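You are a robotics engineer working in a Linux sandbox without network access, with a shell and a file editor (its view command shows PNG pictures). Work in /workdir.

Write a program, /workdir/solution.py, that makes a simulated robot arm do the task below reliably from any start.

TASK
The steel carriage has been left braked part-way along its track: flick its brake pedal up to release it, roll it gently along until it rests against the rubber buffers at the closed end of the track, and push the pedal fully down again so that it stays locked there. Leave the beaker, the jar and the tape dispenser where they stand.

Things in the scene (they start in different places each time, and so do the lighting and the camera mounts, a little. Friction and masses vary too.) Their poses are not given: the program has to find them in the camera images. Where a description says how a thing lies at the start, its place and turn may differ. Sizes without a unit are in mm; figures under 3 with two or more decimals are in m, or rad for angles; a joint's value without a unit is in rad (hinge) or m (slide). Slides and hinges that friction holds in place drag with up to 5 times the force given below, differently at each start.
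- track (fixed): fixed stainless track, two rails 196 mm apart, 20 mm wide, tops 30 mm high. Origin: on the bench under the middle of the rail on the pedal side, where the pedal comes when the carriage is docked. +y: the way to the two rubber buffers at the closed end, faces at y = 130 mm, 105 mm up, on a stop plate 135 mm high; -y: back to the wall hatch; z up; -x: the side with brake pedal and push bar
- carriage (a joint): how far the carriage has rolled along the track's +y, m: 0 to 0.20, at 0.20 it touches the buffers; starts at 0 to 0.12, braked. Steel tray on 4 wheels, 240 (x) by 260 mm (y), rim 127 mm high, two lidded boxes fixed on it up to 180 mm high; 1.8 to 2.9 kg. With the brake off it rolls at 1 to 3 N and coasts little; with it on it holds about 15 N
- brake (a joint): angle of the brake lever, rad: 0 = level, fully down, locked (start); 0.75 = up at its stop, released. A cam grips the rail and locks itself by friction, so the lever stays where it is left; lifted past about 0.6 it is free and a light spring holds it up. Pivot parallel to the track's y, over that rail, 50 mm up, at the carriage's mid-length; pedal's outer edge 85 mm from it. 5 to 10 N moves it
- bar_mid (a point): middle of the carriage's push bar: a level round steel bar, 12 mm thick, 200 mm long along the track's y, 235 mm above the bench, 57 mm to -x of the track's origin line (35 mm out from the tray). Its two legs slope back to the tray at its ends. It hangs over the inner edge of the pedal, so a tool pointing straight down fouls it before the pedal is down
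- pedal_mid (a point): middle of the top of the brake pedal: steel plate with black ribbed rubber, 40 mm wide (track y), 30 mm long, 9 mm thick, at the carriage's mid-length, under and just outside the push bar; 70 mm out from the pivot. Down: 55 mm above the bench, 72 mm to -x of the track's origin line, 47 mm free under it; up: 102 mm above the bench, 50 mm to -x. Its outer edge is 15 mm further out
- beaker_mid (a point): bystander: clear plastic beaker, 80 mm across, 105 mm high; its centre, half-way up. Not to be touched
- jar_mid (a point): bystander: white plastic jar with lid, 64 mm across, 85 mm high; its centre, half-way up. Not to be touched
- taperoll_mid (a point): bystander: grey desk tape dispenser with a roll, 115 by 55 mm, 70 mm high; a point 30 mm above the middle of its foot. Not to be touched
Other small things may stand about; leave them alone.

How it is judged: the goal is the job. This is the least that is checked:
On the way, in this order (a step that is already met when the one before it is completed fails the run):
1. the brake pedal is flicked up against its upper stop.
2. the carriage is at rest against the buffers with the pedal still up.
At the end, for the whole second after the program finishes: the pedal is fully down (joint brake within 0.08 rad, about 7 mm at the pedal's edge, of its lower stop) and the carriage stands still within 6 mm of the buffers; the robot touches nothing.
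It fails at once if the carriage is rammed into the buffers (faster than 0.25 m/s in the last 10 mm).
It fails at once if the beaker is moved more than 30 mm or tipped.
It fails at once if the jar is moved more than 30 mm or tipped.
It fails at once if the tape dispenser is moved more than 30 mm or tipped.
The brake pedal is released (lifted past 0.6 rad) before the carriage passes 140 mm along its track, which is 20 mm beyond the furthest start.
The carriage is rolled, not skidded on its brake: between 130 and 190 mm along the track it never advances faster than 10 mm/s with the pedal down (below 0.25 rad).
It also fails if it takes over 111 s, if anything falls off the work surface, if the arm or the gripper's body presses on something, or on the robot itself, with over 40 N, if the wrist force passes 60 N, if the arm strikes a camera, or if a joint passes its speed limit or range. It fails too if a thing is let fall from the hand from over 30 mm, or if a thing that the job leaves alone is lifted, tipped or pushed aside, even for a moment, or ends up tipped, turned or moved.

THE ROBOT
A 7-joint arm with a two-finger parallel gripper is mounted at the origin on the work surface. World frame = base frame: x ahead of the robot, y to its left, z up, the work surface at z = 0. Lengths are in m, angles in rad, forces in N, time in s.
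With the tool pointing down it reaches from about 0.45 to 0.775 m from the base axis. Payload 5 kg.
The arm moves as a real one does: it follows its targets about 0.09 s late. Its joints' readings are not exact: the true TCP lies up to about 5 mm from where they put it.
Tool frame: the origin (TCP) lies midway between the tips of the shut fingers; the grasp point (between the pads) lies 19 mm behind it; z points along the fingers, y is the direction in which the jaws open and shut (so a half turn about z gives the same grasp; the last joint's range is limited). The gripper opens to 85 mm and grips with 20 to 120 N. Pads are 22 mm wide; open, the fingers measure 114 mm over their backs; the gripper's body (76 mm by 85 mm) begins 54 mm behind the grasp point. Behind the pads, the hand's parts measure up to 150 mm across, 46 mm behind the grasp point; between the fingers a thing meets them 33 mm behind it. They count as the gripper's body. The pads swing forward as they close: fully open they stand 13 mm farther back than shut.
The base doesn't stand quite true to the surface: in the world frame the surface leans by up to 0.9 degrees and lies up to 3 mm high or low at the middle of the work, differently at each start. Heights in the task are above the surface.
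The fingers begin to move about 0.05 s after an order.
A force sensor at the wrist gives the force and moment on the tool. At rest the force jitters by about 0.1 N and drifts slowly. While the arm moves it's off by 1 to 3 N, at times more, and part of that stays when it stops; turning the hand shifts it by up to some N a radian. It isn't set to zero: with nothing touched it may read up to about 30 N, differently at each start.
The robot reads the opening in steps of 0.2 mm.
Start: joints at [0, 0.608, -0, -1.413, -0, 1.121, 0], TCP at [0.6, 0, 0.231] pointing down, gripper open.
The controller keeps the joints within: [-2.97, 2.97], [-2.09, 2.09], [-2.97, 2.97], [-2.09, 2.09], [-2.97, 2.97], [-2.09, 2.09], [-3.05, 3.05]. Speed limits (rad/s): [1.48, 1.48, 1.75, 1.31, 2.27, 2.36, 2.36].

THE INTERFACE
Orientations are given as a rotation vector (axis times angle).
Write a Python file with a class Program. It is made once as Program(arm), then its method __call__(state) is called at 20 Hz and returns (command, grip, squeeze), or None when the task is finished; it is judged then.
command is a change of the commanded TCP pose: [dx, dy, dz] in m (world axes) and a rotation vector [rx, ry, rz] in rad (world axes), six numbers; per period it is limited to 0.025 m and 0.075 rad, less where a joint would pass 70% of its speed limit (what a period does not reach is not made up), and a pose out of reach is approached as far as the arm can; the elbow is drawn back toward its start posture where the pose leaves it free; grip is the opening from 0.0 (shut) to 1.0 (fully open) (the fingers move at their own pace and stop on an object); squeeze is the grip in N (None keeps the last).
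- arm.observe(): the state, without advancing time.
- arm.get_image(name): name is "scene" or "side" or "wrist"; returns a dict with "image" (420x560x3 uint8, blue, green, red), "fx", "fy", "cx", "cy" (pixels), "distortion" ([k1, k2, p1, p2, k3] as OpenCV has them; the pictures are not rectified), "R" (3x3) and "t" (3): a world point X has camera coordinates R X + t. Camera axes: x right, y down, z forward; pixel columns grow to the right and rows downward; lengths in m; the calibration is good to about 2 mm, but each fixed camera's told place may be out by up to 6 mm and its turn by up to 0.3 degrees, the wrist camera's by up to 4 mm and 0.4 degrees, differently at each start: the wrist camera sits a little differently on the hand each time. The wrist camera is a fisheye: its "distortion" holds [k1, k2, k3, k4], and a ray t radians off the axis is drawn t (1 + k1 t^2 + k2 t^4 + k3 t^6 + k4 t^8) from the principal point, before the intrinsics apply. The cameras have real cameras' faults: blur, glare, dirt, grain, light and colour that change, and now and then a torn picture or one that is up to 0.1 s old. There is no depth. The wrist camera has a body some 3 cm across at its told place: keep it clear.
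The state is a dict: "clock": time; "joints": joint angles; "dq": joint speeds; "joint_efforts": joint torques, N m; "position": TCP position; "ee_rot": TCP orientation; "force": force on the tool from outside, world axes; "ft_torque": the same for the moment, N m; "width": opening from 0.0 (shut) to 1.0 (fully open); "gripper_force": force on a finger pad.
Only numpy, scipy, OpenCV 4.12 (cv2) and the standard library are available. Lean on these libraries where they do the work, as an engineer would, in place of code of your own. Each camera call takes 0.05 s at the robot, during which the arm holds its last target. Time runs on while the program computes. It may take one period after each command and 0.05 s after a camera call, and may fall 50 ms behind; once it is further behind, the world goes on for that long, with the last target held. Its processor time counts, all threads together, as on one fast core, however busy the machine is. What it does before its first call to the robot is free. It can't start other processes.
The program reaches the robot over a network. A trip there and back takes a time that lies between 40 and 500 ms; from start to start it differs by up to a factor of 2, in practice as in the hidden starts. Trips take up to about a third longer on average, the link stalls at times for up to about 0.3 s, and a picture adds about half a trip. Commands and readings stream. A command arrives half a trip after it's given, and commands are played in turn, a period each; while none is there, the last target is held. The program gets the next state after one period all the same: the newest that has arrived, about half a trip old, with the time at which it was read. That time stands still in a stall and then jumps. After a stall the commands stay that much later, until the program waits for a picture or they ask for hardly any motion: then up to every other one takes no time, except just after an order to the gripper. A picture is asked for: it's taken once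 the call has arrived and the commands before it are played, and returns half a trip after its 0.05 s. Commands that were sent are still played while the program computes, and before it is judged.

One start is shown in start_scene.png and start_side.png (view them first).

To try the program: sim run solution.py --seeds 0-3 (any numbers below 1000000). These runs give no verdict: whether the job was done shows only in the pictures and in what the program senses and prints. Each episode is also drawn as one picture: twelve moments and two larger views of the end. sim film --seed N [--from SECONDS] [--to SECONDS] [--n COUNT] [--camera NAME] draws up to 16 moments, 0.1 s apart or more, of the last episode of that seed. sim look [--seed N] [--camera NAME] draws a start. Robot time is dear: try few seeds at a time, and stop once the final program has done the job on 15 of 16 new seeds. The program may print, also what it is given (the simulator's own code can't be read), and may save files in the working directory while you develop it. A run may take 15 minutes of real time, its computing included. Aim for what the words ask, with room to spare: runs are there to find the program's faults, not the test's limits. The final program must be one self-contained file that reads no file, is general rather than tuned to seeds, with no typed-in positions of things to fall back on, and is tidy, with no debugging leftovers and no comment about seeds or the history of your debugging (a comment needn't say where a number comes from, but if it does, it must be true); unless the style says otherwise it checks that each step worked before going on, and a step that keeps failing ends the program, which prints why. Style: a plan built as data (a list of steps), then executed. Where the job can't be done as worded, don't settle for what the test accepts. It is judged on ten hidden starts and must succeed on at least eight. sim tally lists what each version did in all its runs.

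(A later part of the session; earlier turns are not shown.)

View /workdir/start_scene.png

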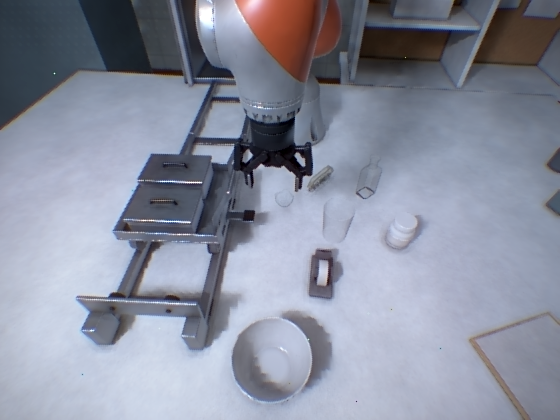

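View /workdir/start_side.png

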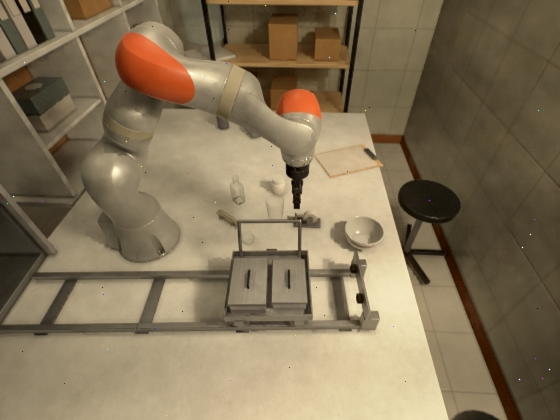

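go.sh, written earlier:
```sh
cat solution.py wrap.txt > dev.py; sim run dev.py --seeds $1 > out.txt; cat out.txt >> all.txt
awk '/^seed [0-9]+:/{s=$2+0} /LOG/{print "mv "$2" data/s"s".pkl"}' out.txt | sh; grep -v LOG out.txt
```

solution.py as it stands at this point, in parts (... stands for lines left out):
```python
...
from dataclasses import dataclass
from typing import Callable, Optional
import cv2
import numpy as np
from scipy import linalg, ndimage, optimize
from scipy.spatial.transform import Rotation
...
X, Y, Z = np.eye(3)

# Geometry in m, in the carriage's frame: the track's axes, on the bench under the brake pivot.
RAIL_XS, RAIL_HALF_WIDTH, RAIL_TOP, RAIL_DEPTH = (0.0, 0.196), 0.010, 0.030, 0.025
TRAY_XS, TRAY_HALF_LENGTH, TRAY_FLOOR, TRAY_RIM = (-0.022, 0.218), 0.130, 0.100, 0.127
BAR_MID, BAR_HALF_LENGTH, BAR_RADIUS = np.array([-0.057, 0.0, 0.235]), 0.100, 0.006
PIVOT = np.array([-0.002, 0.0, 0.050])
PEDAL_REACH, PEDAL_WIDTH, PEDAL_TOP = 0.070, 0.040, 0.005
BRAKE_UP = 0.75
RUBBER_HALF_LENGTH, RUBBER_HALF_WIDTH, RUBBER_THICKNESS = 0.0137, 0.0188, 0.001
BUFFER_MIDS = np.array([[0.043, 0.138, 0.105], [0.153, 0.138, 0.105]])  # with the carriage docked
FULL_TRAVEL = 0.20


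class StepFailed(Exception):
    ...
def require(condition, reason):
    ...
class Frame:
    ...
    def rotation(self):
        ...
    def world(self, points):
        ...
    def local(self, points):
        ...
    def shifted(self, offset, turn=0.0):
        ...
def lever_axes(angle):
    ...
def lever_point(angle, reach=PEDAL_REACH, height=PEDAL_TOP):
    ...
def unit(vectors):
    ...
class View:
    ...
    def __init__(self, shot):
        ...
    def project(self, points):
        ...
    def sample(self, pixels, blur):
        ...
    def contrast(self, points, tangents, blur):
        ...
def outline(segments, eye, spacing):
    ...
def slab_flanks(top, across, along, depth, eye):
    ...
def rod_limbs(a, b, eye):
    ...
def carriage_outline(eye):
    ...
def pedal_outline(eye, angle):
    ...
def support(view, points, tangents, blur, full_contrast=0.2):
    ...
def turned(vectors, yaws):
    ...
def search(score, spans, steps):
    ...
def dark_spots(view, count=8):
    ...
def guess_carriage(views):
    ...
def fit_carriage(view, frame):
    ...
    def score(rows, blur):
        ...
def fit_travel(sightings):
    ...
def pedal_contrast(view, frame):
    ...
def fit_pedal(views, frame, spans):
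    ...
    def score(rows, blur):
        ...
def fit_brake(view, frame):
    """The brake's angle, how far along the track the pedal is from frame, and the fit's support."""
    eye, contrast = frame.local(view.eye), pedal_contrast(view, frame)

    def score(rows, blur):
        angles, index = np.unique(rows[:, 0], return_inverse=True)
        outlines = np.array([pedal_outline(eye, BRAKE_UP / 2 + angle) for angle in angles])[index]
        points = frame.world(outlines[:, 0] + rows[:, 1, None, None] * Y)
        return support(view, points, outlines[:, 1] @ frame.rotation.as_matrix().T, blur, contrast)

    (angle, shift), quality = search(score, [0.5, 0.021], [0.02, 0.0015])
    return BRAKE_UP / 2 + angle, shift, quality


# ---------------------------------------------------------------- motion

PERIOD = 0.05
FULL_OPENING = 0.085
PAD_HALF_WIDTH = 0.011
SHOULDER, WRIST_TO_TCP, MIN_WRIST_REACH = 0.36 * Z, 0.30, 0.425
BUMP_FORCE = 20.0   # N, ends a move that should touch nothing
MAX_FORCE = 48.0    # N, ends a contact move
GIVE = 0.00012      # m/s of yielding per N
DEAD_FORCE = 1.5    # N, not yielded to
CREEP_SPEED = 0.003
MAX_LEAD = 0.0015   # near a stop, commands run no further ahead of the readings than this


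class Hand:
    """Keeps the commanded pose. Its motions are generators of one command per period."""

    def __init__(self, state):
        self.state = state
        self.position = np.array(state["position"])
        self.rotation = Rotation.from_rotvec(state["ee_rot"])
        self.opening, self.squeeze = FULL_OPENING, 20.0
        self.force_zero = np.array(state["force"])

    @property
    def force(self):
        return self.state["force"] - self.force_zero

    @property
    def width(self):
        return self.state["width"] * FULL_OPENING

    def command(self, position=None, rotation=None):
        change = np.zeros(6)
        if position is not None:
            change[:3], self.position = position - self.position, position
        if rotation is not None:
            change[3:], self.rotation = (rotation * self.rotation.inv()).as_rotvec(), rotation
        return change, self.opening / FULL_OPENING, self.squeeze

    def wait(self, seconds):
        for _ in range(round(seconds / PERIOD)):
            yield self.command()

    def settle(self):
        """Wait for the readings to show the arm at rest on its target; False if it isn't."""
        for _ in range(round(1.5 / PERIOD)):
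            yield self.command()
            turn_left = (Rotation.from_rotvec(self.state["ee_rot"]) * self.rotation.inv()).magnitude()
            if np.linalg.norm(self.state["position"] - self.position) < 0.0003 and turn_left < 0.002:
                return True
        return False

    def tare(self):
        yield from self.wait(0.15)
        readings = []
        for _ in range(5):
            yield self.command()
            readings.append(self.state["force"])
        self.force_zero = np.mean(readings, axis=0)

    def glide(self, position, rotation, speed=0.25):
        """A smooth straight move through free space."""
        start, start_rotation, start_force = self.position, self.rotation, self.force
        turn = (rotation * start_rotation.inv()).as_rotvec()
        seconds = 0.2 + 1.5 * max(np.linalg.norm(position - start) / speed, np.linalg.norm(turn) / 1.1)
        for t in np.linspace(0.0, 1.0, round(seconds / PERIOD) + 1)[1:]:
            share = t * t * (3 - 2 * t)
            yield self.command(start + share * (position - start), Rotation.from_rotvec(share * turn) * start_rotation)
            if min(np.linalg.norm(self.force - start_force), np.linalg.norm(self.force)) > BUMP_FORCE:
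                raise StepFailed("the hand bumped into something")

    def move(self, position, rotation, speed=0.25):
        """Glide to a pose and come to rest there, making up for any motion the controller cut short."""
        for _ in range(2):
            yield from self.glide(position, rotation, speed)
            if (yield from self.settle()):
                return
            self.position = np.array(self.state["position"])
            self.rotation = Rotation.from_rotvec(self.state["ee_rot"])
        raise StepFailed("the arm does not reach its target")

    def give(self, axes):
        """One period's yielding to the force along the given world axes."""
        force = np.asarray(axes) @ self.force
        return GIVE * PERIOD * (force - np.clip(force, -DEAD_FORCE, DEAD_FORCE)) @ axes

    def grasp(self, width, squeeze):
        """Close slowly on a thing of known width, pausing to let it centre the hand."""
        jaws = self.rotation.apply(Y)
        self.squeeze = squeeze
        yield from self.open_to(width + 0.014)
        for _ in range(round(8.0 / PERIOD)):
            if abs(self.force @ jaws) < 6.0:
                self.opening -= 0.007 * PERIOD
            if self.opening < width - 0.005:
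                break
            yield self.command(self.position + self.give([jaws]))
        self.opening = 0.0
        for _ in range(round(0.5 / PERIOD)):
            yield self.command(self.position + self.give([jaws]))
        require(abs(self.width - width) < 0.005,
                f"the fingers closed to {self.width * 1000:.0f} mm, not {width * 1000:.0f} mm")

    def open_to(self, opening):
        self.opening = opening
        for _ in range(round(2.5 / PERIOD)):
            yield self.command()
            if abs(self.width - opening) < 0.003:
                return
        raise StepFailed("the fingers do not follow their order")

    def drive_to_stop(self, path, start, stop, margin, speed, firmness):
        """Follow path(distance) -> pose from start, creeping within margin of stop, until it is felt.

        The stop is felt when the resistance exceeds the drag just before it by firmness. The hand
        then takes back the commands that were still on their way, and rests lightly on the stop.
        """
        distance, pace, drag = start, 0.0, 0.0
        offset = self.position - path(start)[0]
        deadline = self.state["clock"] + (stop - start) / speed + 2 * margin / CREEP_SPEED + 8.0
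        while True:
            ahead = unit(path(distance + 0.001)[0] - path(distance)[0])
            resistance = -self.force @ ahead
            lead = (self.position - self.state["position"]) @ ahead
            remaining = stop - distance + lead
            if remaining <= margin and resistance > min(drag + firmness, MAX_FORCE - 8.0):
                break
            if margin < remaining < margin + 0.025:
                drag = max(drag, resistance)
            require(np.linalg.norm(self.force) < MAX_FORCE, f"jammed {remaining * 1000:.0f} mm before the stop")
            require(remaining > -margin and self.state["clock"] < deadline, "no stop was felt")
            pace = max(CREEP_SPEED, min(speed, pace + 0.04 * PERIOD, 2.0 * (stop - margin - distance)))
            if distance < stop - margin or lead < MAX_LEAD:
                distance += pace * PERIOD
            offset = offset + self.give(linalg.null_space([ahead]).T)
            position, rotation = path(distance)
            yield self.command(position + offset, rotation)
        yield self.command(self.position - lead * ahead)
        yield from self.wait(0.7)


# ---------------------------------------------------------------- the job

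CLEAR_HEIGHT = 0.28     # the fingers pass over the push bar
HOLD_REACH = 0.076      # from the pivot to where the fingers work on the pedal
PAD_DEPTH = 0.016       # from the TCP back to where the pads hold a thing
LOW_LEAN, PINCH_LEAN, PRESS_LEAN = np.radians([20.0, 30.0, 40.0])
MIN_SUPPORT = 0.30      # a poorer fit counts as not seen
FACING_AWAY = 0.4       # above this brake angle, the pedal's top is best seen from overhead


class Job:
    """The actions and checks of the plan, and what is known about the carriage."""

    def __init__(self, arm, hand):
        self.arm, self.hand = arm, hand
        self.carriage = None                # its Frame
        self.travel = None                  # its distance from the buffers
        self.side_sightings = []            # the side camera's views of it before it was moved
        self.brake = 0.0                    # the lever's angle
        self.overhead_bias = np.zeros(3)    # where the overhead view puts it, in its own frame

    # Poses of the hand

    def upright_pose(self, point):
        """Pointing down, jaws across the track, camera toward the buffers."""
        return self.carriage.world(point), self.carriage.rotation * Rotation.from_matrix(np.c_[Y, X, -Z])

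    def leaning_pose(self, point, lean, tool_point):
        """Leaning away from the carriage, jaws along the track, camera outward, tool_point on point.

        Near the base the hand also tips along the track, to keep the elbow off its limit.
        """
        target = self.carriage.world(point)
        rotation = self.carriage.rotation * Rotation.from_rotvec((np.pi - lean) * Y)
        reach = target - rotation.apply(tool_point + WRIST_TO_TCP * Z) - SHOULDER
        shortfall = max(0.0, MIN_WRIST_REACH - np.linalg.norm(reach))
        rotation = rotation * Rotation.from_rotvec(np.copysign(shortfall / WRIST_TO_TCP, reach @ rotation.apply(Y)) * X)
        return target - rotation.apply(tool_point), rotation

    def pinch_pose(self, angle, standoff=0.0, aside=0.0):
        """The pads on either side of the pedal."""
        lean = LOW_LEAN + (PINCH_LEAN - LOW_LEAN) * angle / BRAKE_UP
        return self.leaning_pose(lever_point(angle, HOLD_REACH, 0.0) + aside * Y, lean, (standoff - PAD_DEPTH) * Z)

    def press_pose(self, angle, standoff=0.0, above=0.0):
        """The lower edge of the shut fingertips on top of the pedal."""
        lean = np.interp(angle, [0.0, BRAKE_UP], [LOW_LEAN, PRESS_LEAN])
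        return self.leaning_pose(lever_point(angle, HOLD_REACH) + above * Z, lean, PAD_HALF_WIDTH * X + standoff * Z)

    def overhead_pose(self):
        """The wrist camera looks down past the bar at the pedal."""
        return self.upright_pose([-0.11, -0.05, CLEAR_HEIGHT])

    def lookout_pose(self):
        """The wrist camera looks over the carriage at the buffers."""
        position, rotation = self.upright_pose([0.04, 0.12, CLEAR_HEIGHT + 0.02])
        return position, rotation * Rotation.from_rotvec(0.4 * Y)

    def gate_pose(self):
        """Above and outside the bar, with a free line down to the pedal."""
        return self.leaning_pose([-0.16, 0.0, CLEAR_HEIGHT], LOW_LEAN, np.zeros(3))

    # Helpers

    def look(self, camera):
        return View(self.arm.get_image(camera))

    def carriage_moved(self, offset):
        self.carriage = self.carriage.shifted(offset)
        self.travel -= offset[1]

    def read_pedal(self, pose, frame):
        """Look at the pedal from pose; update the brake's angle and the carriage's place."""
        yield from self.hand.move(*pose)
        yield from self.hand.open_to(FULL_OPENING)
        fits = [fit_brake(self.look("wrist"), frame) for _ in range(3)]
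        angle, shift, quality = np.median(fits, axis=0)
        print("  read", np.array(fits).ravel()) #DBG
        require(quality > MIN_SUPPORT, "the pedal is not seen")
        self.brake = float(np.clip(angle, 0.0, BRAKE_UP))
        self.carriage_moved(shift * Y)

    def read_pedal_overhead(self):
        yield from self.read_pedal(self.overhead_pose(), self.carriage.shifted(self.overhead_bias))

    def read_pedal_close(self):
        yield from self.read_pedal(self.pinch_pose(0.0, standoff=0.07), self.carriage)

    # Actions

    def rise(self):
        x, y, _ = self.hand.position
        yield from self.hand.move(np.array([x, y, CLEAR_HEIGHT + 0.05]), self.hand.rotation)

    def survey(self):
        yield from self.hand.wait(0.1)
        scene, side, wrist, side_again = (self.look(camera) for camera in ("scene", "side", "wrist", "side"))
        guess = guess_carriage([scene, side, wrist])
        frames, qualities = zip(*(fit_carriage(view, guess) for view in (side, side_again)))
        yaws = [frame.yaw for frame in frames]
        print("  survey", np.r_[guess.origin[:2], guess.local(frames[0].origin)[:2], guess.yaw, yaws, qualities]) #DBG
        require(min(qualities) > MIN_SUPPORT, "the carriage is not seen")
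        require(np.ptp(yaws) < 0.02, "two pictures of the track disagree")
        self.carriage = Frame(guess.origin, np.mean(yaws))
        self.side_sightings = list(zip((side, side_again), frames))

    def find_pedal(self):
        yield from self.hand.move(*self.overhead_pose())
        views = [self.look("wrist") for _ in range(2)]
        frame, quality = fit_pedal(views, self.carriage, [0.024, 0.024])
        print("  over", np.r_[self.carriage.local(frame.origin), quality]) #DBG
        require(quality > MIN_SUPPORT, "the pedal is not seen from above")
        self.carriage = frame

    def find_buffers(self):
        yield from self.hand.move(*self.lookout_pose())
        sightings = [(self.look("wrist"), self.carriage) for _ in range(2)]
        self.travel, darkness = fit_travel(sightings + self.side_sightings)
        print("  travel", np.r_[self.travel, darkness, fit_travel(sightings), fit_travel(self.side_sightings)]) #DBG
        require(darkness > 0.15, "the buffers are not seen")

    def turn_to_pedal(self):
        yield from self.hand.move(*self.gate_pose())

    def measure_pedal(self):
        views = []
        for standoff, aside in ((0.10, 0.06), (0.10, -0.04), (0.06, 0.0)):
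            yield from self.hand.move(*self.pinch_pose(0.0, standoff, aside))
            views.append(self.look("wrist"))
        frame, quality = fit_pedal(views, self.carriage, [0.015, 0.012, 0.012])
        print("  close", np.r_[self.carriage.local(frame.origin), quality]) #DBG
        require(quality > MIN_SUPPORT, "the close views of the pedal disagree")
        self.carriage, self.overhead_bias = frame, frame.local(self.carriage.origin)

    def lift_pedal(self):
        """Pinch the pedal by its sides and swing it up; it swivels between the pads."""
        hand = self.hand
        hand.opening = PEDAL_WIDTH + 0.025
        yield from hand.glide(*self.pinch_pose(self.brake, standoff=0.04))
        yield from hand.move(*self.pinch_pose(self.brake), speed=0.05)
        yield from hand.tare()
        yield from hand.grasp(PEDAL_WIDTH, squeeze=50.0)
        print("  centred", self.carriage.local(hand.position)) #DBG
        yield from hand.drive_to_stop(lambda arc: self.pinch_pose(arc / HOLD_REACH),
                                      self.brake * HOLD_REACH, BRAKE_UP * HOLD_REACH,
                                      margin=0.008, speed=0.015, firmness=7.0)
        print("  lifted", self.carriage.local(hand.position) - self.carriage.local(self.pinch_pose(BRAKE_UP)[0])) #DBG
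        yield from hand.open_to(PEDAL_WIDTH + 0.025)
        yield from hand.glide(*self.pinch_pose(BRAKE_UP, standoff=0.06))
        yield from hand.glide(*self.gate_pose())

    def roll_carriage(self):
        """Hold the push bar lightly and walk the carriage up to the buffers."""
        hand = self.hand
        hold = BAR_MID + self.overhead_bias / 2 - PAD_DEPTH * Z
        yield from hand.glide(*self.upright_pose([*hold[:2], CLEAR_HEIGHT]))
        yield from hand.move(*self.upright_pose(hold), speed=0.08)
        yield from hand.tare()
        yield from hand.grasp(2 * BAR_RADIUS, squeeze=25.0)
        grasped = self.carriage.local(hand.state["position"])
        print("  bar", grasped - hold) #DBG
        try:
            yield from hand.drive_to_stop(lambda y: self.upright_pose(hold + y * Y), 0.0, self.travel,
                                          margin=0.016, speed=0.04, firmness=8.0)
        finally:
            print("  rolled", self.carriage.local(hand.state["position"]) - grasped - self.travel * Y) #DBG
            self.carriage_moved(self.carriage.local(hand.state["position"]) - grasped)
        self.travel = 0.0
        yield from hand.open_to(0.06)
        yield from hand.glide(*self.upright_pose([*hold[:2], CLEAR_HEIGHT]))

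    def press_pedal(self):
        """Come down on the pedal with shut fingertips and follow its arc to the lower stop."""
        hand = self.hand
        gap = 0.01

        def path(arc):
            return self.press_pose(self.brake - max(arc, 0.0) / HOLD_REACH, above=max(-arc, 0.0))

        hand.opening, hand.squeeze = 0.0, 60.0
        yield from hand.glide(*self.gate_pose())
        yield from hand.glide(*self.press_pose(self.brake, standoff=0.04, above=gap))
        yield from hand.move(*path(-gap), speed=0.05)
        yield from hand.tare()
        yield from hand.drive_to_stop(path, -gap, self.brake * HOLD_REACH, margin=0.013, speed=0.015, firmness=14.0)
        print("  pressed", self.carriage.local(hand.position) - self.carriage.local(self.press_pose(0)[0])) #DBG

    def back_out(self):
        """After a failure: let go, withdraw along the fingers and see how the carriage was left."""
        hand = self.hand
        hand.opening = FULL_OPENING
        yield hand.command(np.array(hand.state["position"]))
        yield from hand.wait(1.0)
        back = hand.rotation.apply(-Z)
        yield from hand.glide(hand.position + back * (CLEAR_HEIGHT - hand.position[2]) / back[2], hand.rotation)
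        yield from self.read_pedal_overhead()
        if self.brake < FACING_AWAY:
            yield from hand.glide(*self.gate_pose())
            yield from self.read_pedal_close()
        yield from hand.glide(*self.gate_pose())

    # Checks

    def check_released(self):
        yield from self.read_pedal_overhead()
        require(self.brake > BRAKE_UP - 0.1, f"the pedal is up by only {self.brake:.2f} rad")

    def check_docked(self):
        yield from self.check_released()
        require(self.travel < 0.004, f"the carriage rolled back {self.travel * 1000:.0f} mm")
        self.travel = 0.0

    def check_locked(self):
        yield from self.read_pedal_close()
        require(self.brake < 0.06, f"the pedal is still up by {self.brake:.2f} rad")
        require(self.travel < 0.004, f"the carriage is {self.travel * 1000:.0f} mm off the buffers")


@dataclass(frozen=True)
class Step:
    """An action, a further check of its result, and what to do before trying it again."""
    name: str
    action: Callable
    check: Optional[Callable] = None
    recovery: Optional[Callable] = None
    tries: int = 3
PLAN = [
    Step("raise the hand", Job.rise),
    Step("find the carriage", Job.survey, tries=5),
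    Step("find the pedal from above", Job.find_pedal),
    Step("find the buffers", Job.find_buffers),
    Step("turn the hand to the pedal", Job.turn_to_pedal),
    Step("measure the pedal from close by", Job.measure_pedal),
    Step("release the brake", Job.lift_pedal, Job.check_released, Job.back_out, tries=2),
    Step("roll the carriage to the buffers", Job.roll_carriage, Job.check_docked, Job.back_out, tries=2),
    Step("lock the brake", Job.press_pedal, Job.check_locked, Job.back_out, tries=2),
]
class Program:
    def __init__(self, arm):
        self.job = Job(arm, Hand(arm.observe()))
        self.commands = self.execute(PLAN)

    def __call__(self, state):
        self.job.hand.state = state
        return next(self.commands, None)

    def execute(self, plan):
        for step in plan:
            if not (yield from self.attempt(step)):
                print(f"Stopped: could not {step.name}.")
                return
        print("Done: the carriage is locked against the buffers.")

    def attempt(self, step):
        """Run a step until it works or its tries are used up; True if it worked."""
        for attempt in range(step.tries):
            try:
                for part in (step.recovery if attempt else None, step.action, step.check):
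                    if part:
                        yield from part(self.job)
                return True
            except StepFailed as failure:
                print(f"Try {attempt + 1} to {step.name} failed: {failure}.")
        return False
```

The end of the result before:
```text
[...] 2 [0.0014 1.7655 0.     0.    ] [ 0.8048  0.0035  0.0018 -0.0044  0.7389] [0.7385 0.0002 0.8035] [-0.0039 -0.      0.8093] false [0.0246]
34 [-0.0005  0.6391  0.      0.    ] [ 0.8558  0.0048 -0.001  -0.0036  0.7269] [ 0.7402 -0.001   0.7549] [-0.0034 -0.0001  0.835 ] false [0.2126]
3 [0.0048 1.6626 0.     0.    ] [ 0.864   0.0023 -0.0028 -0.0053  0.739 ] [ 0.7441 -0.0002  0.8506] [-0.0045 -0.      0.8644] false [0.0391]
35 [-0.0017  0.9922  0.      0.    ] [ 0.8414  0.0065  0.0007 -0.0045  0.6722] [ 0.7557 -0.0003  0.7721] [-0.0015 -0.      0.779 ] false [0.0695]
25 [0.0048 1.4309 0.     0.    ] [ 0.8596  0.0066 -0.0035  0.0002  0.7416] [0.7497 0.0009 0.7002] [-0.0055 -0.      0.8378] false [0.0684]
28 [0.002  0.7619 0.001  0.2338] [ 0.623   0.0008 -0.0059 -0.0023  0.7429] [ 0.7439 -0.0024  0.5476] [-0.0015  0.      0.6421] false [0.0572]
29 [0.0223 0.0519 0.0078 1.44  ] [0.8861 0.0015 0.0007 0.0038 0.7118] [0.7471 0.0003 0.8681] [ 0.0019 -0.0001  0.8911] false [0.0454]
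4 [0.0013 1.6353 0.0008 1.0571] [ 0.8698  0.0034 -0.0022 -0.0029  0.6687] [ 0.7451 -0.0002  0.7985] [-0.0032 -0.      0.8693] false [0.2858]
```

```bash
cd /workdir; python3 - <<'E'
s=open('solution.py').read()
def rep(a,b):
    global s
    assert s.count(a)==1,a
    s=s.replace(a,b)
rep('''        yield from self.hand.move(*self.gate_pose())
''','''        """Come round to the gate, unless the hand is already below it."""
        if self.hand.position[2] > BAR_MID[2]:
            yield from self.hand.move(*self.gate_pose())
''')
rep('''        hand.opening = PEDAL_WIDTH + 0.025
''','''        hand.opening = PEDAL_WIDTH + 0.025
        yield from self.turn_to_pedal()
''')
rep('''        hand.opening, hand.squeeze = 0.0, 60.0
        yield from hand.glide(*self.gate_pose())
''','''        hand.opening, hand.squeeze = 0.0, 60.0
        yield from self.turn_to_pedal()
''')
rep('''            yield from hand.glide(*self.gate_pose())
            yield from self.read_pedal_close()
        yield from hand.glide(*self.gate_pose())
''','''            yield from self.turn_to_pedal()
            yield from self.read_pedal_close()
''')
rep('''        hand = self.hand
        hold = BAR''','''        require(self.brake > BRAKE_FREE, "the brake is on")
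        hand = self.hand
        hold = BAR''')
rep("BRAKE_UP = 0.75","BRAKE_FREE, BRAKE_UP = 0.6, 0.75")
rep("BRAKE_UP - 0.1,","BRAKE_UP - 0.07,")
s=s[:s.index('    def execute')]+'''    def execute(self, plan):
        for step in plan:
            try:
                yield from self.attempt(step)
            except StepFailed as failure:
                print(f"Stopped: could not {step.name}: {failure}.")
                return
        print(f"Done: brake seen at {self.job.brake:.2f} rad, "
              f"carriage {max(self.job.travel, 0.0) * 1000:.1f} mm from where the buffers were felt.")

    def attempt(self, step):
        """Run a step until it works or its tries are used up."""
        for number in range(1, step.tries + 1):
            try:
                yield from step.action(self.job)
                if step.check:
                    yield from step.check(self.job)
                return
            except StepFailed as failure:
                print(f"Try {number} to {step.name} failed: {failure}.")
            if step.recovery:
                yield from step.recovery(self.job)
        raise StepFailed(f"{step.tries} tries failed")
'''
rep("and what to do before trying it again","and what to do after it fails")
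open('solution.py','w').write(s)
E
cp wrap.txt wrap0.txt; cat >> wrap.txt <<'E'
_d=Hand.drive_to_stop; _todo=set(FAULTS)
def _drive(s,path,start,stop,margin,speed,firmness):
    g=_d(s,path,start,stop,margin,speed,firmness)
    for k,c in enumerate(g):
        yield c
        if firmness in _todo and k==(32 if firmness==7 else 65):
            _todo.discard(firmness); raise StepFailed('injected')
Hand.drive_to_stop=_drive
E
cp wrap.txt wrap1.txt; sed 's/FAULTS/[7.]/' wrap1.txt > wrap.txt; sh go.sh 5-5;  sed 's/FAULTS/[8.,14.]/' wrap1.txt > wrap.txt; sh go.sh 18-18; cp wrap0.txt wrap.txt
```

```text
seed 5: ran (96.93 s, 1.01 s of it while the program computed)
  peaks (forces smoothed over 0.04 s; joint_speed as a share of its limit): {'wrist_N': 23.82, 'joint_speed': 0.47}
  printed:
      survey [ 0.4835 -0.1939  0.0104 -0.0078 -1.7453 -1.745  -1.7451  0.5112  0.5097]
      over [-0.0018 -0.0015  0.      0.9402]
      travel [0.201  1.0878 0.2    1.4669 0.2    1.2418]
      close [-0.0012 -0.0032 -0.0076  0.7685]
      centred [-0.0725 -0.      0.035 ]
    Try 1 to release the brake failed: injected.
      read [0.2831 0.0001 0.9347 0.2856 0.0002 0.9393 0.2859 0.0002 0.9382]
      read [ 0.2855 -0.0008  0.6933  0.2856 -0.0008  0.6875  0.2859 -0.0008  0.6932]
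      centred [-0.0685  0.      0.0568]
      lifted [0.0009 0.0005 0.0001]
      read [0.7397 0.001  0.9159 0.7404 0.001  0.9185 0.7405 0.0009 0.9176]
      bar [0.0035 0.     0.0001]
      rolled [-0.001  -0.0068 -0.001 ]
      read [0.7323 0.     0.9128 0.7323 0.     0.9138 0.7325 0.     0.9142]
      pressed [-0.0001 -0.0001 -0.0016]
      read [ 0.0018 -0.0009  0.7263  0.0023 -0.001   0.7198  0.0017 -0.001   0.7266]
    Done: brake seen at 0.00 rad, carriage 1.0 mm from where the buffers were felt.
seed 5 drawn, picture: /workdir/pics/film_19_5.png
1 run
seed 18: ran (98.39 s, 1.13 s of it while the program computed)
  peaks (forces smoothed over 0.04 s; joint_speed as a share of its limit): {'wrist_N': 22.8, 'joint_speed': 0.5}
  printed:
      survey [ 0.5755 -0.1706  0.0188 -0.0041 -1.6755 -1.6323 -1.6323  0.4322  0.4327]
      over [ 0.0069 -0.0066  0.      0.8443]
      travel [0.087  0.6656 0.0865 0.9282 0.0865 0.4365]
      close [0.0013 0.0018 0.0021 0.6051]
      centred [-0.0725  0.0001  0.035 ]
      lifted [ 0.0002 -0.0001 -0.0008]
      read [ 0.7478 -0.0004  0.7742  0.7497 -0.0004  0.7766  0.7494 -0.0005  0.7789]
      bar [0.0001 0.     0.0001]
      rolled [ 0.0006 -0.0175  0.0006]
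    Try 1 to roll the carriage to the buffers failed: injected.
      read [0.7473 0.0004 0.7413 0.7473 0.0004 0.744  0.7473 0.0004 0.7426]
      bar [0.0002 0.     0.0001]
      rolled [ 0.0001 -0.0039  0.0001]
      read [0.7475 0.0001 0.7186 0.7475 0.0001 0.7192 0.7475 0.0001 0.7173]
    Try 1 to lock the brake failed: injected.
      read [0.3523 0.0003 0.7707 0.355  0.0003 0.7719 0.3545 0.0002 0.7707]
      read [0.3556 0.0002 0.3464 0.3564 0.0002 0.3495 0.3566 0.0001 0.362 ]
      pressed [-0.0003 -0.0001 -0.007 ]
      read [ 0.0121 -0.0002  0.6648  0.0121 -0.0002  0.6665  0.0122 -0.0002  0.6649]
    Done: brake seen at 0.01 rad, carriage 0.0 mm from where the buffers were felt.
seed 18 drawn, picture: /workdir/pics/film_20_18.png
1 run
```

```bash
cd /workdir; sed -i 's/^FACING_AWAY = 0.4/FACING_AWAY = 0.3/' solution.py; cp solution.py dbg_version.py; sed -i '/#DBG/d' solution.py; python3 -m pyflakes solution.py 2>&1 | head -3; cat solution.py | head -c 29000
```

```bash
cd /workdir; sim run solution.py --seeds 1000-1003 | tee f1.txt
```

```text
"""Release the carriage's brake, roll the carriage up to its buffers and lock it there.

The cameras find the carriage by fitting its silhouette. The hand works on the pedal leaning outward
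just enough to clear the push bar, which also keeps it above the things on the bench. All contact
moves give way sideways to the wrist force and end when they feel the stop. PLAN lists the steps.
"""
from dataclasses import dataclass
from typing import Callable, Optional

import cv2
import numpy as np
from scipy import linalg, ndimage, optimize
from scipy.spatial.transform import Rotation

cv2.setNumThreads(1)

X, Y, Z = np.eye(3)

# Geometry in m, in the carriage's frame: the track's axes, on the bench under the brake pivot.
RAIL_XS, RAIL_HALF_WIDTH, RAIL_TOP, RAIL_DEPTH = (0.0, 0.196), 0.010, 0.030, 0.025
TRAY_XS, TRAY_HALF_LENGTH, TRAY_FLOOR, TRAY_RIM = (-0.022, 0.218), 0.130, 0.100, 0.127
BAR_MID, BAR_HALF_LENGTH, BAR_RADIUS = np.array([-0.057, 0.0, 0.235]), 0.100, 0.006
PIVOT = np.array([-0.002, 0.0, 0.050])
PEDAL_REACH, PEDAL_WIDTH, PEDAL_TOP = 0.070, 0.040, 0.005
BRAKE_FREE, BRAKE_UP = 0.6, 0.75
RUBBER_HALF_LENGTH, RUBBER_HALF_WIDTH, RUBBER_THICKNESS = 0.0137, 0.0188, 0.001
BUFFER_MIDS = np.array([[0.043, 0.138, 0.105], [0.153, 0.138, 0.105]])  # with the carriage docked
FULL_TRAVEL = 0.20


class StepFailed(Exception):
    """A step did not have the effect it should."""


def require(condition, reason):
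    if not condition:
        raise StepFailed(reason)


@dataclass(frozen=True)
class Frame:
    """An upright frame in the world."""
    origin: np.ndarray
    yaw: float

    @property
    def rotation(self):
        return Rotation.from_rotvec(self.yaw * Z)

    def world(self, points):
        return self.origin + np.asarray(points) @ self.rotation.as_matrix().T

    def local(self, points):
        return (points - self.origin) @ self.rotation.as_matrix()

    def shifted(self, offset, turn=0.0):
        return Frame(self.world(offset), self.yaw + turn)


def lever_axes(angle):
    """Unit vectors outward along the brake lever and the way it lifts."""
    c, s = np.cos(angle), np.sin(angle)
    return np.array([-c, 0.0, s]), np.array([s, 0.0, c])


def lever_point(angle, reach=PEDAL_REACH, height=PEDAL_TOP):
    outward, lift = lever_axes(angle)
    return PIVOT + reach * outward + height * lift


def unit(vectors):
    return vectors / (np.linalg.norm(vectors, axis=-1, keepdims=True) + 1e-12)


# ---------------------------------------------------------------- vision

class View:
    """A calibrated picture, kept as log brightness so that contrasts don't depend on the light."""

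    def __init__(self, shot):
        self.shot = shot
        self.eye = -shot["R"].T @ shot["t"]
        grey = cv2.cvtColor(shot["image"], cv2.COLOR_BGR2GRAY).astype(np.float32)
        self.log = np.log(grey + 0.1 * np.median(grey) + 1.0)
        self.blurred = {}

    def project(self, points):
        shot = self.shot
        rays = points @ shot["R"].T + shot["t"]
        x, y = (rays[..., i] / np.maximum(rays[..., 2], 1e-3) for i in (0, 1))
        r2 = x * x + y * y + 1e-12
        if len(shot["distortion"]) == 4:
            theta = np.arctan(np.sqrt(r2))
            scale = theta * np.polyval([*shot["distortion"][::-1], 1.0], theta ** 2) / np.sqrt(r2)
            u, v = x * scale, y * scale
        else:
            k1, k2, p1, p2, k3 = shot["distortion"]
            scale = np.polyval([k3, k2, k1, 1.0], r2) + 2 * (p1 * y + p2 * x)
            u, v = x * scale + p2 * r2, y * scale + p1 * r2
        return np.stack([u * shot["fx"] + shot["cx"], v * shot["fy"] + shot["cy"]], axis=-1)

    def sample(self, pixels, blur):
        """Smoothed log brightness; NaN outside the picture."""
        if blur not in self.blurred:
            self.blurred[blur] = cv2.GaussianBlur(self.log, (0, 0), blur)
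        return ndimage.map_coordinates(self.blurred[blur], [pixels[..., 1], pixels[..., 0]],
                                       order=1, cval=np.nan)

    def contrast(self, points, tangents, blur):
        """How much brighter it is to the right of world edges than to their left."""
        pixels = self.project(points)
        along = unit(self.project(points + 0.002 * tangents) - pixels)
        across = 1.3 * blur * along[..., ::-1] * [-1, 1]
        return np.nan_to_num(self.sample(pixels + across, blur) - self.sample(pixels - across, blur))


def outline(segments, eye, spacing):
    """Points and directions along (start, end, outward) segments, with the body on the left from eye."""
    points, tangents = [], []
    for a, b, outward in segments:
        count = max(2, round(np.linalg.norm(b - a) / spacing))
        sense = np.sign(np.cross(outward, b - a) @ (eye - a))
        points.append(a + np.outer((np.arange(count) + 0.5) / count, b - a))
        tangents.append(np.tile(sense * unit(b - a), (count, 1)))
    return np.vstack(points), np.vstack(tangents)


def slab_flanks(top, across, along, depth, eye):
    """Two opposite silhouette edges of a slab, given by its top's middle, half sizes and depth."""
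    segments = []
    for outward in (across, -across):
        middle = top + outward
        if outward @ (eye - middle) > 0:
            middle = middle + depth
        segments.append((middle - along, middle + along, outward))
    return segments


def rod_limbs(a, b, eye):
    """The silhouette edges of a piece of the push bar."""
    limb = BAR_RADIUS * unit(np.cross(b - a, eye - a))
    return [(a + limb, b + limb, limb), (a - limb, b - limb, -limb)]


def carriage_outline(eye):
    """The silhouettes of the tray, the push bar and the rails on either side of them."""
    top, depth = np.array([np.mean(TRAY_XS), 0.0, TRAY_RIM]), (TRAY_FLOOR - TRAY_RIM) * Z
    across, along = np.ptp(TRAY_XS) / 2 * X, TRAY_HALF_LENGTH * Y
    segments = slab_flanks(top, across, along, depth, eye) + slab_flanks(top, along, across, depth, eye)
    for x in RAIL_XS:
        for y, half_length in ((-0.35, 0.20), (0.18, 0.03)):
            segments += slab_flanks(np.array([x, y, RAIL_TOP]), RAIL_HALF_WIDTH * X, half_length * Y,
                                    -RAIL_DEPTH * Z, eye)
    ends = BAR_MID - BAR_HALF_LENGTH * Y, BAR_MID + BAR_HALF_LENGTH * Y
    segments += rod_limbs(*ends, eye)
    for end in ends:
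        segments += rod_limbs(end, np.array([TRAY_XS[0], end[1], TRAY_RIM]), eye)
    return outline(segments, eye, 0.015)


def pedal_outline(eye, angle):
    """The silhouette of the pedal's black rubber."""
    outward, lift = lever_axes(angle)
    top, depth = lever_point(angle), -RUBBER_THICKNESS * lift
    across, along = RUBBER_HALF_WIDTH * Y, RUBBER_HALF_LENGTH * outward
    return outline(slab_flanks(top, across, along, depth, eye) + slab_flanks(top, along, across, depth, eye),
                   eye, 0.003)


def support(view, points, tangents, blur, full_contrast=0.2):
    """How well a view shows a dark body with this outline, up to 1; leading axes are candidates."""
    return np.tanh(view.contrast(points, tangents, blur) / full_contrast).mean(axis=-1)


def turned(vectors, yaws):
    """Copies of vectors, one turned about z by each yaw."""
    return vectors @ Rotation.from_rotvec(np.outer(yaws, Z)).as_matrix().transpose(0, 2, 1)


def search(score, spans, steps):
    """Maximise score(rows of parameters, blur) on a grid about zero, then polish: parameters, score."""
    axes = [np.arange(-span, span + step / 2, step) for span, step in zip(spans, steps)]
    grid = np.stack(np.meshgrid(*axes), axis=-1).reshape(-1, len(axes))
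    start = grid[np.argmax(score(grid, 1.5))] / steps
    best = optimize.minimize(
        lambda p: -score((p * steps)[None], 0.9)[0], start, method="Nelder-Mead",
        options={"initial_simplex": np.vstack([start, start + 0.5 * np.eye(len(axes))]),
                 "xatol": 0.02, "fatol": 1e-3})
    return best.x * steps, -best.fun


def dark_spots(view, count=8):
    """Pedal-sized dark patches in front of the arm, as points at the pedal's height."""
    xs, ys = np.meshgrid(np.arange(0.25, 0.85, 0.003), np.arange(-0.6, 0.6, 0.003))
    grid = np.stack([xs, ys, np.full_like(xs, lever_point(0.0)[2])], axis=-1)
    plan = np.nan_to_num(view.sample(view.project(grid), 0.9), nan=float(view.log.min()))
    dark = cv2.morphologyEx(plan, cv2.MORPH_BLACKHAT, cv2.getStructuringElement(cv2.MORPH_ELLIPSE, (19, 19)))
    dark = cv2.GaussianBlur(dark, (0, 0), 3.5) - cv2.GaussianBlur(dark, (0, 0), 8)
    peaks = dark == ndimage.maximum_filter(dark, 11)
    return grid[peaks][np.argsort(-dark[peaks])[:count]]


def guess_carriage(views):
    """Try each dark spot as the pedal, at every yaw; keep the frame that all views agree with best."""
    yaws = np.radians(np.arange(-180.0, 180.0, 2.0))
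    points, tangents = (part[::2] for part in carriage_outline(eye=Z))
    points, tangents = turned(points - lever_point(0.0), yaws), turned(tangents, yaws)
    spots = np.vstack([dark_spots(view) for view in views])
    scores = np.array([sum(support(view, spot + points, tangents, 2.5) for view in views) for spot in spots])
    spot, yaw = np.unravel_index(scores.argmax(), scores.shape)
    return Frame(spots[spot], yaws[yaw]).shifted(-lever_point(0.0))


def fit_carriage(view, frame):
    """The carriage's frame near the given one that fits a view best, and its support."""
    points, tangents = carriage_outline(frame.local(view.eye))

    def score(rows, blur):
        origins, yaws = frame.world(rows * [1, 1, 0]), frame.yaw + rows[:, 2]
        return support(view, origins[:, None] + turned(points, yaws), turned(tangents, yaws), blur)

    (dx, dy, turn), quality = search(score, [0.027, 0.021, 0.06], [0.003, 0.003, 0.01])
    return frame.shifted([dx, dy, 0.0], turn), quality


def fit_travel(sightings):
    """How far the carriage is from the two black buffers, and how dark they show.

    Each sighting is a view and the carriage's frame in it; they are pooled, as glare may blind one.
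    """
    travels = np.arange(0.03, FULL_TRAVEL + 0.03, 0.001)
    asides = np.linspace(-0.009, 0.009, 7)
    mids = BUFFER_MIDS + travels[:, None, None, None] * Y + asides[:, None, None] * X
    profiles = []
    for view, frame in sightings:
        left, middle, right = (view.sample(view.project(frame.world(mids + x * X)), 1.5) for x in (-0.025, 0.0, 0.025))
        paler_buffer = np.nan_to_num(np.minimum(left, right) - middle).min(axis=2)
        profiles.append(paler_buffer.max(axis=1).clip(0.0))
    darkness = np.mean(profiles, axis=0)
    peak = darkness.argmax()
    core = (darkness >= 0.5 * darkness[peak]) & (np.abs(travels - travels[peak]) < 0.025)
    return travels[core].mean(), darkness[peak]


def pedal_contrast(view, frame):
    """The contrast to expect at the pedal's edge, from the picture around it: haze lowers both."""
    patch = lever_point(0.0) + np.mgrid[-0.03:0.04:0.002, -0.03:0.03:0.002, 0:1].reshape(3, -1).T
    values = np.nan_to_num(view.sample(view.project(frame.world(patch)), 1.5))
    return np.clip(0.5 * np.ptp(np.percentile(values, [5, 75])), 0.15, 0.6)


def fit_pedal(views, frame, spans):
    """Shift frame, by up to spans along its first two or all three axes, onto the level pedal in the views."""
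    models = [(view, *pedal_outline(frame.local(view.eye), 0.0), pedal_contrast(view, frame)) for view in views]
    axes = np.eye(3)[:len(spans)]

    def score(rows, blur):
        shifts = (rows @ axes)[:, None]
        return np.mean([support(view, frame.world(points + shifts), frame.rotation.apply(tangents), blur, contrast)
                        for view, points, tangents, contrast in models], axis=0)

    shift, quality = search(score, spans, [0.0015] * len(spans))
    return frame.shifted(shift @ axes), quality


def fit_brake(view, frame):
    """The brake's angle, how far along the track the pedal is from frame, and the fit's support."""
    eye, contrast = frame.local(view.eye), pedal_contrast(view, frame)

    def score(rows, blur):
        angles, index = np.unique(rows[:, 0], return_inverse=True)
        outlines = np.array([pedal_outline(eye, BRAKE_UP / 2 + angle) for angle in angles])[index]
        points = frame.world(outlines[:, 0] + rows[:, 1, None, None] * Y)
        return support(view, points, outlines[:, 1] @ frame.rotation.as_matrix().T, blur, contrast)

    (angle, shift), quality = search(score, [0.5, 0.021], [0.02, 0.0015])
    return BRAKE_UP / 2 + angle, shift, quality


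# ---------------------------------------------------------------- motion

PERIOD = 0.05
FULL_OPENING = 0.085
PAD_HALF_WIDTH = 0.011
SHOULDER, WRIST_TO_TCP, MIN_WRIST_REACH = 0.36 * Z, 0.30, 0.425
BUMP_FORCE = 20.0   # N, ends a move that should touch nothing
MAX_FORCE = 48.0    # N, ends a contact move
GIVE = 0.00012      # m/s of yielding per N
DEAD_FORCE = 1.5    # N, not yielded to
CREEP_SPEED = 0.003
MAX_LEAD = 0.0015   # near a stop, commands run no further ahead of the readings than this


class Hand:
    """Keeps the commanded pose. Its motions are generators of one command per period."""

    def __init__(self, state):
        self.state = state
        self.position = np.array(state["position"])
        self.rotation = Rotation.from_rotvec(state["ee_rot"])
        self.opening, self.squeeze = FULL_OPENING, 20.0
        self.force_zero = np.array(state["force"])

    @property
    def force(self):
        return self.state["force"] - self.force_zero

    @property
    def width(self):
        return self.state["width"] * FULL_OPENING

    def command(self, position=None, rotation=None):
        change = np.zeros(6)
        if position is not None:
            change[:3], self.position = position - self.position, position
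        if rotation is not None:
            change[3:], self.rotation = (rotation * self.rotation.inv()).as_rotvec(), rotation
        return change, self.opening / FULL_OPENING, self.squeeze

    def wait(self, seconds):
        for _ in range(round(seconds / PERIOD)):
            yield self.command()

    def settle(self):
        """Wait for the readings to show the arm at rest on its target; False if it isn't."""
        for _ in range(round(1.5 / PERIOD)):
            yield self.command()
            turn_left = (Rotation.from_rotvec(self.state["ee_rot"]) * self.rotation.inv()).magnitude()
            if np.linalg.norm(self.state["position"] - self.position) < 0.0003 and turn_left < 0.002:
                return True
        return False

    def tare(self):
        yield from self.wait(0.15)
        readings = []
        for _ in range(5):
            yield self.command()
            readings.append(self.state["force"])
        self.force_zero = np.mean(readings, axis=0)

    def glide(self, position, rotation, speed=0.25):
        """A smooth straight move through free space."""
        start, start_rotation, start_force = self.position, self.rotation, self.force
        turn = (rotation * start_rotation.inv()).as_rotvec()
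        seconds = 0.2 + 1.5 * max(np.linalg.norm(position - start) / speed, np.linalg.norm(turn) / 1.1)
        for t in np.linspace(0.0, 1.0, round(seconds / PERIOD) + 1)[1:]:
            share = t * t * (3 - 2 * t)
            yield self.command(start + share * (position - start), Rotation.from_rotvec(share * turn) * start_rotation)
            if min(np.linalg.norm(self.force - start_force), np.linalg.norm(self.force)) > BUMP_FORCE:
                raise StepFailed("the hand bumped into something")

    def move(self, position, rotation, speed=0.25):
        """Glide to a pose and come to rest there, making up for any motion the controller cut short."""
        for _ in range(2):
            yield from self.glide(position, rotation, speed)
            if (yield from self.settle()):
                return
            self.position = np.array(self.state["position"])
            self.rotation = Rotation.from_rotvec(self.state["ee_rot"])
        raise StepFailed("the arm does not reach its target")

    def give(self, axes):
        """One period's yielding to the force along the given world axes."""
        force = np.asarray(axes) @ self.force
        return GIVE * PERIOD * (force - np.clip(force, -DEAD_FORCE, DEAD_FORCE)) @ axes

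    def grasp(self, width, squeeze):
        """Close slowly on a thing of known width, pausing to let it centre the hand."""
        jaws = self.rotation.apply(Y)
        self.squeeze = squeeze
        yield from self.open_to(width + 0.014)
        for _ in range(round(8.0 / PERIOD)):
            if abs(self.force @ jaws) < 6.0:
                self.opening -= 0.007 * PERIOD
            if self.opening < width - 0.005:
                break
            yield self.command(self.position + self.give([jaws]))
        self.opening = 0.0
        for _ in range(round(0.5 / PERIOD)):
            yield self.command(self.position + self.give([jaws]))
        require(abs(self.width - width) < 0.005,
                f"the fingers closed to {self.width * 1000:.0f} mm, not {width * 1000:.0f} mm")

    def open_to(self, opening):
        self.opening = opening
        for _ in range(round(2.5 / PERIOD)):
            yield self.command()
            if abs(self.width - opening) < 0.003:
                return
        raise StepFailed("the fingers do not follow their order")

    def drive_to_stop(self, path, start, stop, margin, speed, firmness):
        """Follow path(distance) -> pose from start, creeping within margin of stop, until it is felt.

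        The stop is felt when the resistance exceeds the drag just before it by firmness. The hand
        then takes back the commands that were still on their way, and rests lightly on the stop.
        """
        distance, pace, drag = start, 0.0, 0.0
        offset = self.position - path(start)[0]
        deadline = self.state["clock"] + (stop - start) / speed + 2 * margin / CREEP_SPEED + 8.0
        while True:
            ahead = unit(path(distance + 0.001)[0] - path(distance)[0])
            resistance = -self.force @ ahead
            lead = (self.position - self.state["position"]) @ ahead
            remaining = stop - distance + lead
            if remaining <= margin and resistance > min(drag + firmness, MAX_FORCE - 8.0):
                break
            if margin < remaining < margin + 0.025:
                drag = max(drag, resistance)
            require(np.linalg.norm(self.force) < MAX_FORCE, f"jammed {remaining * 1000:.0f} mm before the stop")
            require(remaining > -margin and self.state["clock"] < deadline, "no stop was felt")
            pace = max(CREEP_SPEED, min(speed, pace + 0.04 * PERIOD, 2.0 * (stop - margin - distance)))
            if distance < stop - margin or lead < MAX_LEAD:
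                distance += pace * PERIOD
            offset = offset + self.give(linalg.null_space([ahead]).T)
            position, rotation = path(distance)
            yield self.command(position + offset, rotation)
        yield self.command(self.position - lead * ahead)
        yield from self.wait(0.7)


# ---------------------------------------------------------------- the job

CLEAR_HEIGHT = 0.28     # the fingers pass over the push bar
HOLD_REACH = 0.076      # from the pivot to where the fingers work on the pedal
PAD_DEPTH = 0.016       # from the TCP back to where the pads hold a thing
LOW_LEAN, PINCH_LEAN, PRESS_LEAN = np.radians([20.0, 30.0, 40.0])
MIN_SUPPORT = 0.30      # a poorer fit counts as not seen
FACING_AWAY = 0.3       # above this brake angle, the pedal's top is best seen from overhead


class Job:
    """The actions and checks of the plan, and what is known about the carriage."""

    def __init__(self, arm, hand):
        self.arm, self.hand = arm, hand
        self.carriage = None                # its Frame
        self.travel = None                  # its distance from the buffers
        self.side_sightings = []            # the side camera's views of it before it was moved
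        self.brake = 0.0                    # the lever's angle
        self.overhead_bias = np.zeros(3)    # where the overhead view puts it, in its own frame

    # Poses of the hand

    def upright_pose(self, point):
        """Pointing down, jaws across the track, camera toward the buffers."""
        return self.carriage.world(point), self.carriage.rotation * Rotation.from_matrix(np.c_[Y, X, -Z])

    def leaning_pose(self, point, lean, tool_point):
        """Leaning away from the carriage, jaws along the track, camera outward, tool_point on point.

        Near the base the hand also tips along the track, to keep the elbow off its limit.
        """
        target = self.carriage.world(point)
        rotation = self.carriage.rotation * Rotation.from_rotvec((np.pi - lean) * Y)
        reach = target - rotation.apply(tool_point + WRIST_TO_TCP * Z) - SHOULDER
        shortfall = max(0.0, MIN_WRIST_REACH - np.linalg.norm(reach))
        rotation = rotation * Rotation.from_rotvec(np.copysign(shortfall / WRIST_TO_TCP, reach @ rotation.apply(Y)) * X)
        return target - rotation.apply(tool_point), rotation

    def pinch_pose(self, angle, standoff=0.0, aside=0.0):
        """The pads on either side of the pedal."""
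        lean = LOW_LEAN + (PINCH_LEAN - LOW_LEAN) * angle / BRAKE_UP
        return self.leaning_pose(lever_point(angle, HOLD_REACH, 0.0) + aside * Y, lean, (standoff - PAD_DEPTH) * Z)

    def press_pose(self, angle, standoff=0.0, above=0.0):
        """The lower edge of the shut fingertips on top of the pedal."""
        lean = np.interp(angle, [0.0, BRAKE_UP], [LOW_LEAN, PRESS_LEAN])
        return self.leaning_pose(lever_point(angle, HOLD_REACH) + above * Z, lean, PAD_HALF_WIDTH * X + standoff * Z)

    def overhead_pose(self):
        """The wrist camera looks down past the bar at the pedal."""
        return self.upright_pose([-0.11, -0.05, CLEAR_HEIGHT])

    def lookout_pose(self):
        """The wrist camera looks over the carriage at the buffers."""
        position, rotation = self.upright_pose([0.04, 0.12, CLEAR_HEIGHT + 0.02])
        return position, rotation * Rotation.from_rotvec(0.4 * Y)

    def gate_pose(self):
        """Above and outside the bar, with a free line down to the pedal."""
        return self.leaning_pose([-0.16, 0.0, CLEAR_HEIGHT], LOW_LEAN, np.zeros(3))

    # Helpers

    def look(self, camera):
        return View(self.arm.get_image(camera))

    def carriage_moved(self, offset):
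        self.carriage = self.carriage.shifted(offset)
        self.travel -= offset[1]

    def read_pedal(self, pose, frame):
        """Look at the pedal from pose; update the brake's angle and the carriage's place."""
        yield from self.hand.move(*pose)
        yield from self.hand.open_to(FULL_OPENING)
        fits = [fit_brake(self.look("wrist"), frame) for _ in range(3)]
        angle, shift, quality = np.median(fits, axis=0)
        require(quality > MIN_SUPPORT, "the pedal is not seen")
        self.brake = float(np.clip(angle, 0.0, BRAKE_UP))
        self.carriage_moved(shift * Y)

    def read_pedal_overhead(self):
        yield from self.read_pedal(self.overhead_pose(), self.carriage.shifted(self.overhead_bias))

    def read_pedal_close(self):
        yield from self.read_pedal(self.pinch_pose(0.0, standoff=0.07), self.carriage)

    # Actions

    def rise(self):
        x, y, _ = self.hand.position
        yield from self.hand.move(np.array([x, y, CLEAR_HEIGHT + 0.05]), self.hand.rotation)

    def survey(self):
        yield from self.hand.wait(0.1)
        scene, side, wrist, side_again = (self.look(camera) for camera in ("scene", "side", "wrist", "side"))
        guess = guess_carriage([scene, side, wrist])
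        frames, qualities = zip(*(fit_carriage(view, guess) for view in (side, side_again)))
        yaws = [frame.yaw for frame in frames]
        require(min(qualities) > MIN_SUPPORT, "the carriage is not seen")
        require(np.ptp(yaws) < 0.02, "two pictures of the track disagree")
        self.carriage = Frame(guess.origin, np.mean(yaws))
        self.side_sightings = list(zip((side, side_again), frames))

    def find_pedal(self):
        yield from self.hand.move(*self.overhead_pose())
        views = [self.look("wrist") for _ in range(2)]
        frame, quality = fit_pedal(views, self.carriage, [0.024, 0.024])
        require(quality > MIN_SUPPORT, "the pedal is not seen from above")
        self.carriage = frame

    def find_buffers(self):
        yield from self.hand.move(*self.lookout_pose())
        sightings = [(self.look("wrist"), self.carriage) for _ in range(2)]
        self.travel, darkness = fit_travel(sightings + self.side_sightings)
        require(darkness > 0.15, "the buffers are not seen")

    def turn_to_pedal(self):
        """Come round to the gate, unless the hand is already below it."""
        if self.hand.position[2] > BAR_MID[2]:
            yield from self.hand.move(*self.gate_pose())

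    def measure_pedal(self):
        views = []
        for standoff, aside in ((0.10, 0.06), (0.10, -0.04), (0.06, 0.0)):
            yield from self.hand.move(*self.pinch_pose(0.0, standoff, aside))
            views.append(self.look("wrist"))
        frame, quality = fit_pedal(views, self.carriage, [0.015, 0.012, 0.012])
        require(quality > MIN_SUPPORT, "the close views of the pedal disagree")
        self.carriage, self.overhead_bias = frame, frame.local(self.carriage.origin)

    def lift_pedal(self):
        """Pinch the pedal by its sides and swing it up; it swivels between the pads."""
        hand = self.hand
        hand.opening = PEDAL_WIDTH + 0.025
        yield from self.turn_to_pedal()
        yield from hand.glide(*self.pinch_pose(self.brake, standoff=0.04))
        yield from hand.move(*self.pinch_pose(self.brake), speed=0.05)
        yield from hand.tare()
        yield from hand.grasp(PEDAL_WIDTH, squeeze=50.0)
        yield from hand.drive_to_stop(lambda arc: self.pinch_pose(arc / HOLD_REACH),
                                      self.brake * HOLD_REACH, BRAKE_UP * HOLD_REACH,
                                      margin=0.008, speed=0.015, firmness=7.0)
        yield from hand.open_to(PEDAL_WIDTH + 0.025)
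        yield from hand.glide(*self.pinch_pose(BRAKE_UP, standoff=0.06))
        yield from hand.glide(*self.gate_pose())

    def roll_carriage(self):
        """Hold the push bar lightly and walk the carriage up to the buffers."""
        require(self.brake > BRAKE_FREE, "the brake is on")
        hand = self.hand
        hold = BAR_MID + self.overhead_bias / 2 - PAD_DEPTH * Z
        yield from hand.glide(*self.upright_pose([*hold[:2], CLEAR_HEIGHT]))
        yield from hand.move(*self.upright_pose(hold), speed=0.08)
        yield from hand.tare()
        yield from hand.grasp(2 * BAR_RADIUS, squeeze=25.0)
        grasped = self.carriage.local(hand.state["position"])
        try:
            yield from hand.drive_to_stop(lambda y: self.upright_pose(hold + y * Y), 0.0, self.travel,
                                          margin=0.016, speed=0.04, firmness=8.0)
        finally:
            self.carriage_moved(self.carriage.local(hand.state["position"]) - grasped)
        self.travel = 0.0
        yield from hand.open_to(0.06)
        yield from hand.glide(*self.upright_pose([*hold[:2], CLEAR_HEIGHT]))

    def press_pedal(self):
        """Come down on the pedal with shut fingertips and follow its arc to the lower stop."""
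        hand = self.hand
        gap = 0.01

        def path(arc):
            return self.press_pose(self.brake - max(arc, 0.0) / HOLD_REACH, above=max(-arc, 0.0))

        hand.opening, hand.squeeze = 0.0, 60.0
        yield from self.turn_to_pedal()
        yield from hand.glide(*self.press_pose(self.brake, standoff=0.04, above=gap))
        yield from hand.move(*path(-gap), speed=0.05)
        yield from hand.tare()
        yield from hand.drive_to_stop(path, -gap, self.brake * HOLD_REACH, margin=0.013, speed=0.015, firmness=14.0)

    def back_out(self):
        """After a failure: let go, withdraw along the fingers and see how the carriage was left."""
        hand = self.hand
        hand.opening = FULL_OPENING
        yield hand.command(np.array(hand.state["position"]))
        yield from hand.wait(1.0)
        back = hand.rotation.apply(-Z)
        yield from hand.glide(hand.position + back * (CLEAR_HEIGHT - hand.position[2]) / back[2], hand.rotation)
        yield from self.read_pedal_overhead()
        if self.brake < FACING_AWAY:
            yield from self.turn_to_pedal()
            yield from self.read_pedal_close()

    # Checks

    def check_released(self):
        yield from self.read_pedal_overhead()
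        require(self.brake > BRAKE_UP - 0.07, f"the pedal is up by only {self.brake:.2f} rad")

    def check_docked(self):
        yield from self.check_released()
        require(self.travel < 0.004, f"the carriage rolled back {self.travel * 1000:.0f} mm")
        self.travel = 0.0

    def check_locked(self):
        yield from self.read_pedal_close()
        require(self.brake
```

```text
seed 1000: ran (76.98 s, 1.17 s of it while the program computed)
  peaks (forces smoothed over 0.04 s; joint_speed as a share of its limit): {'wrist_N': 22.69, 'joint_speed': 0.49}
  printed:
    Done: brake seen at 0.00 rad, carriage 0.5 mm from where the buffers were felt.
seed 1001: ran (79.28 s, 1.1 s of it while the program computed)
  peaks (forces smoothed over 0.04 s; joint_speed as a share of its limit): {'wrist_N': 25.92, 'joint_speed': 0.44}
  printed:
    Done: brake seen at 0.01 rad, carriage 1.9 mm from where the buffers were felt.
seed 1002: ran (77.55 s, 1.1 s of it while the program computed)
  peaks (forces smoothed over 0.04 s; joint_speed as a share of its limit): {'wrist_N': 24.36, 'joint_speed': 0.44}
  printed:
    Done: brake seen at 0.00 rad, carriage 1.7 mm from where the buffers were felt.
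seed 1003: ran (84.0 s, 0.94 s of it while the program computed)
  peaks (forces smoothed over 0.04 s; joint_speed as a share of its limit): {'wrist_N': 26.57, 'joint_speed': 0.5}
  printed:
    Done: brake seen at 0.00 rad, carriage 0.0 mm from where the buffers were felt.
seed 1000 drawn, picture: /workdir/pics/film_24_1000.png
seed 1001 drawn, picture: /workdir/pics/film_24_1001.png
seed 1002 drawn, picture: /workdir/pics/film_24_1002.png
seed 1003 drawn, picture: /workdir/pics/film_24_1003.png
4 run
```

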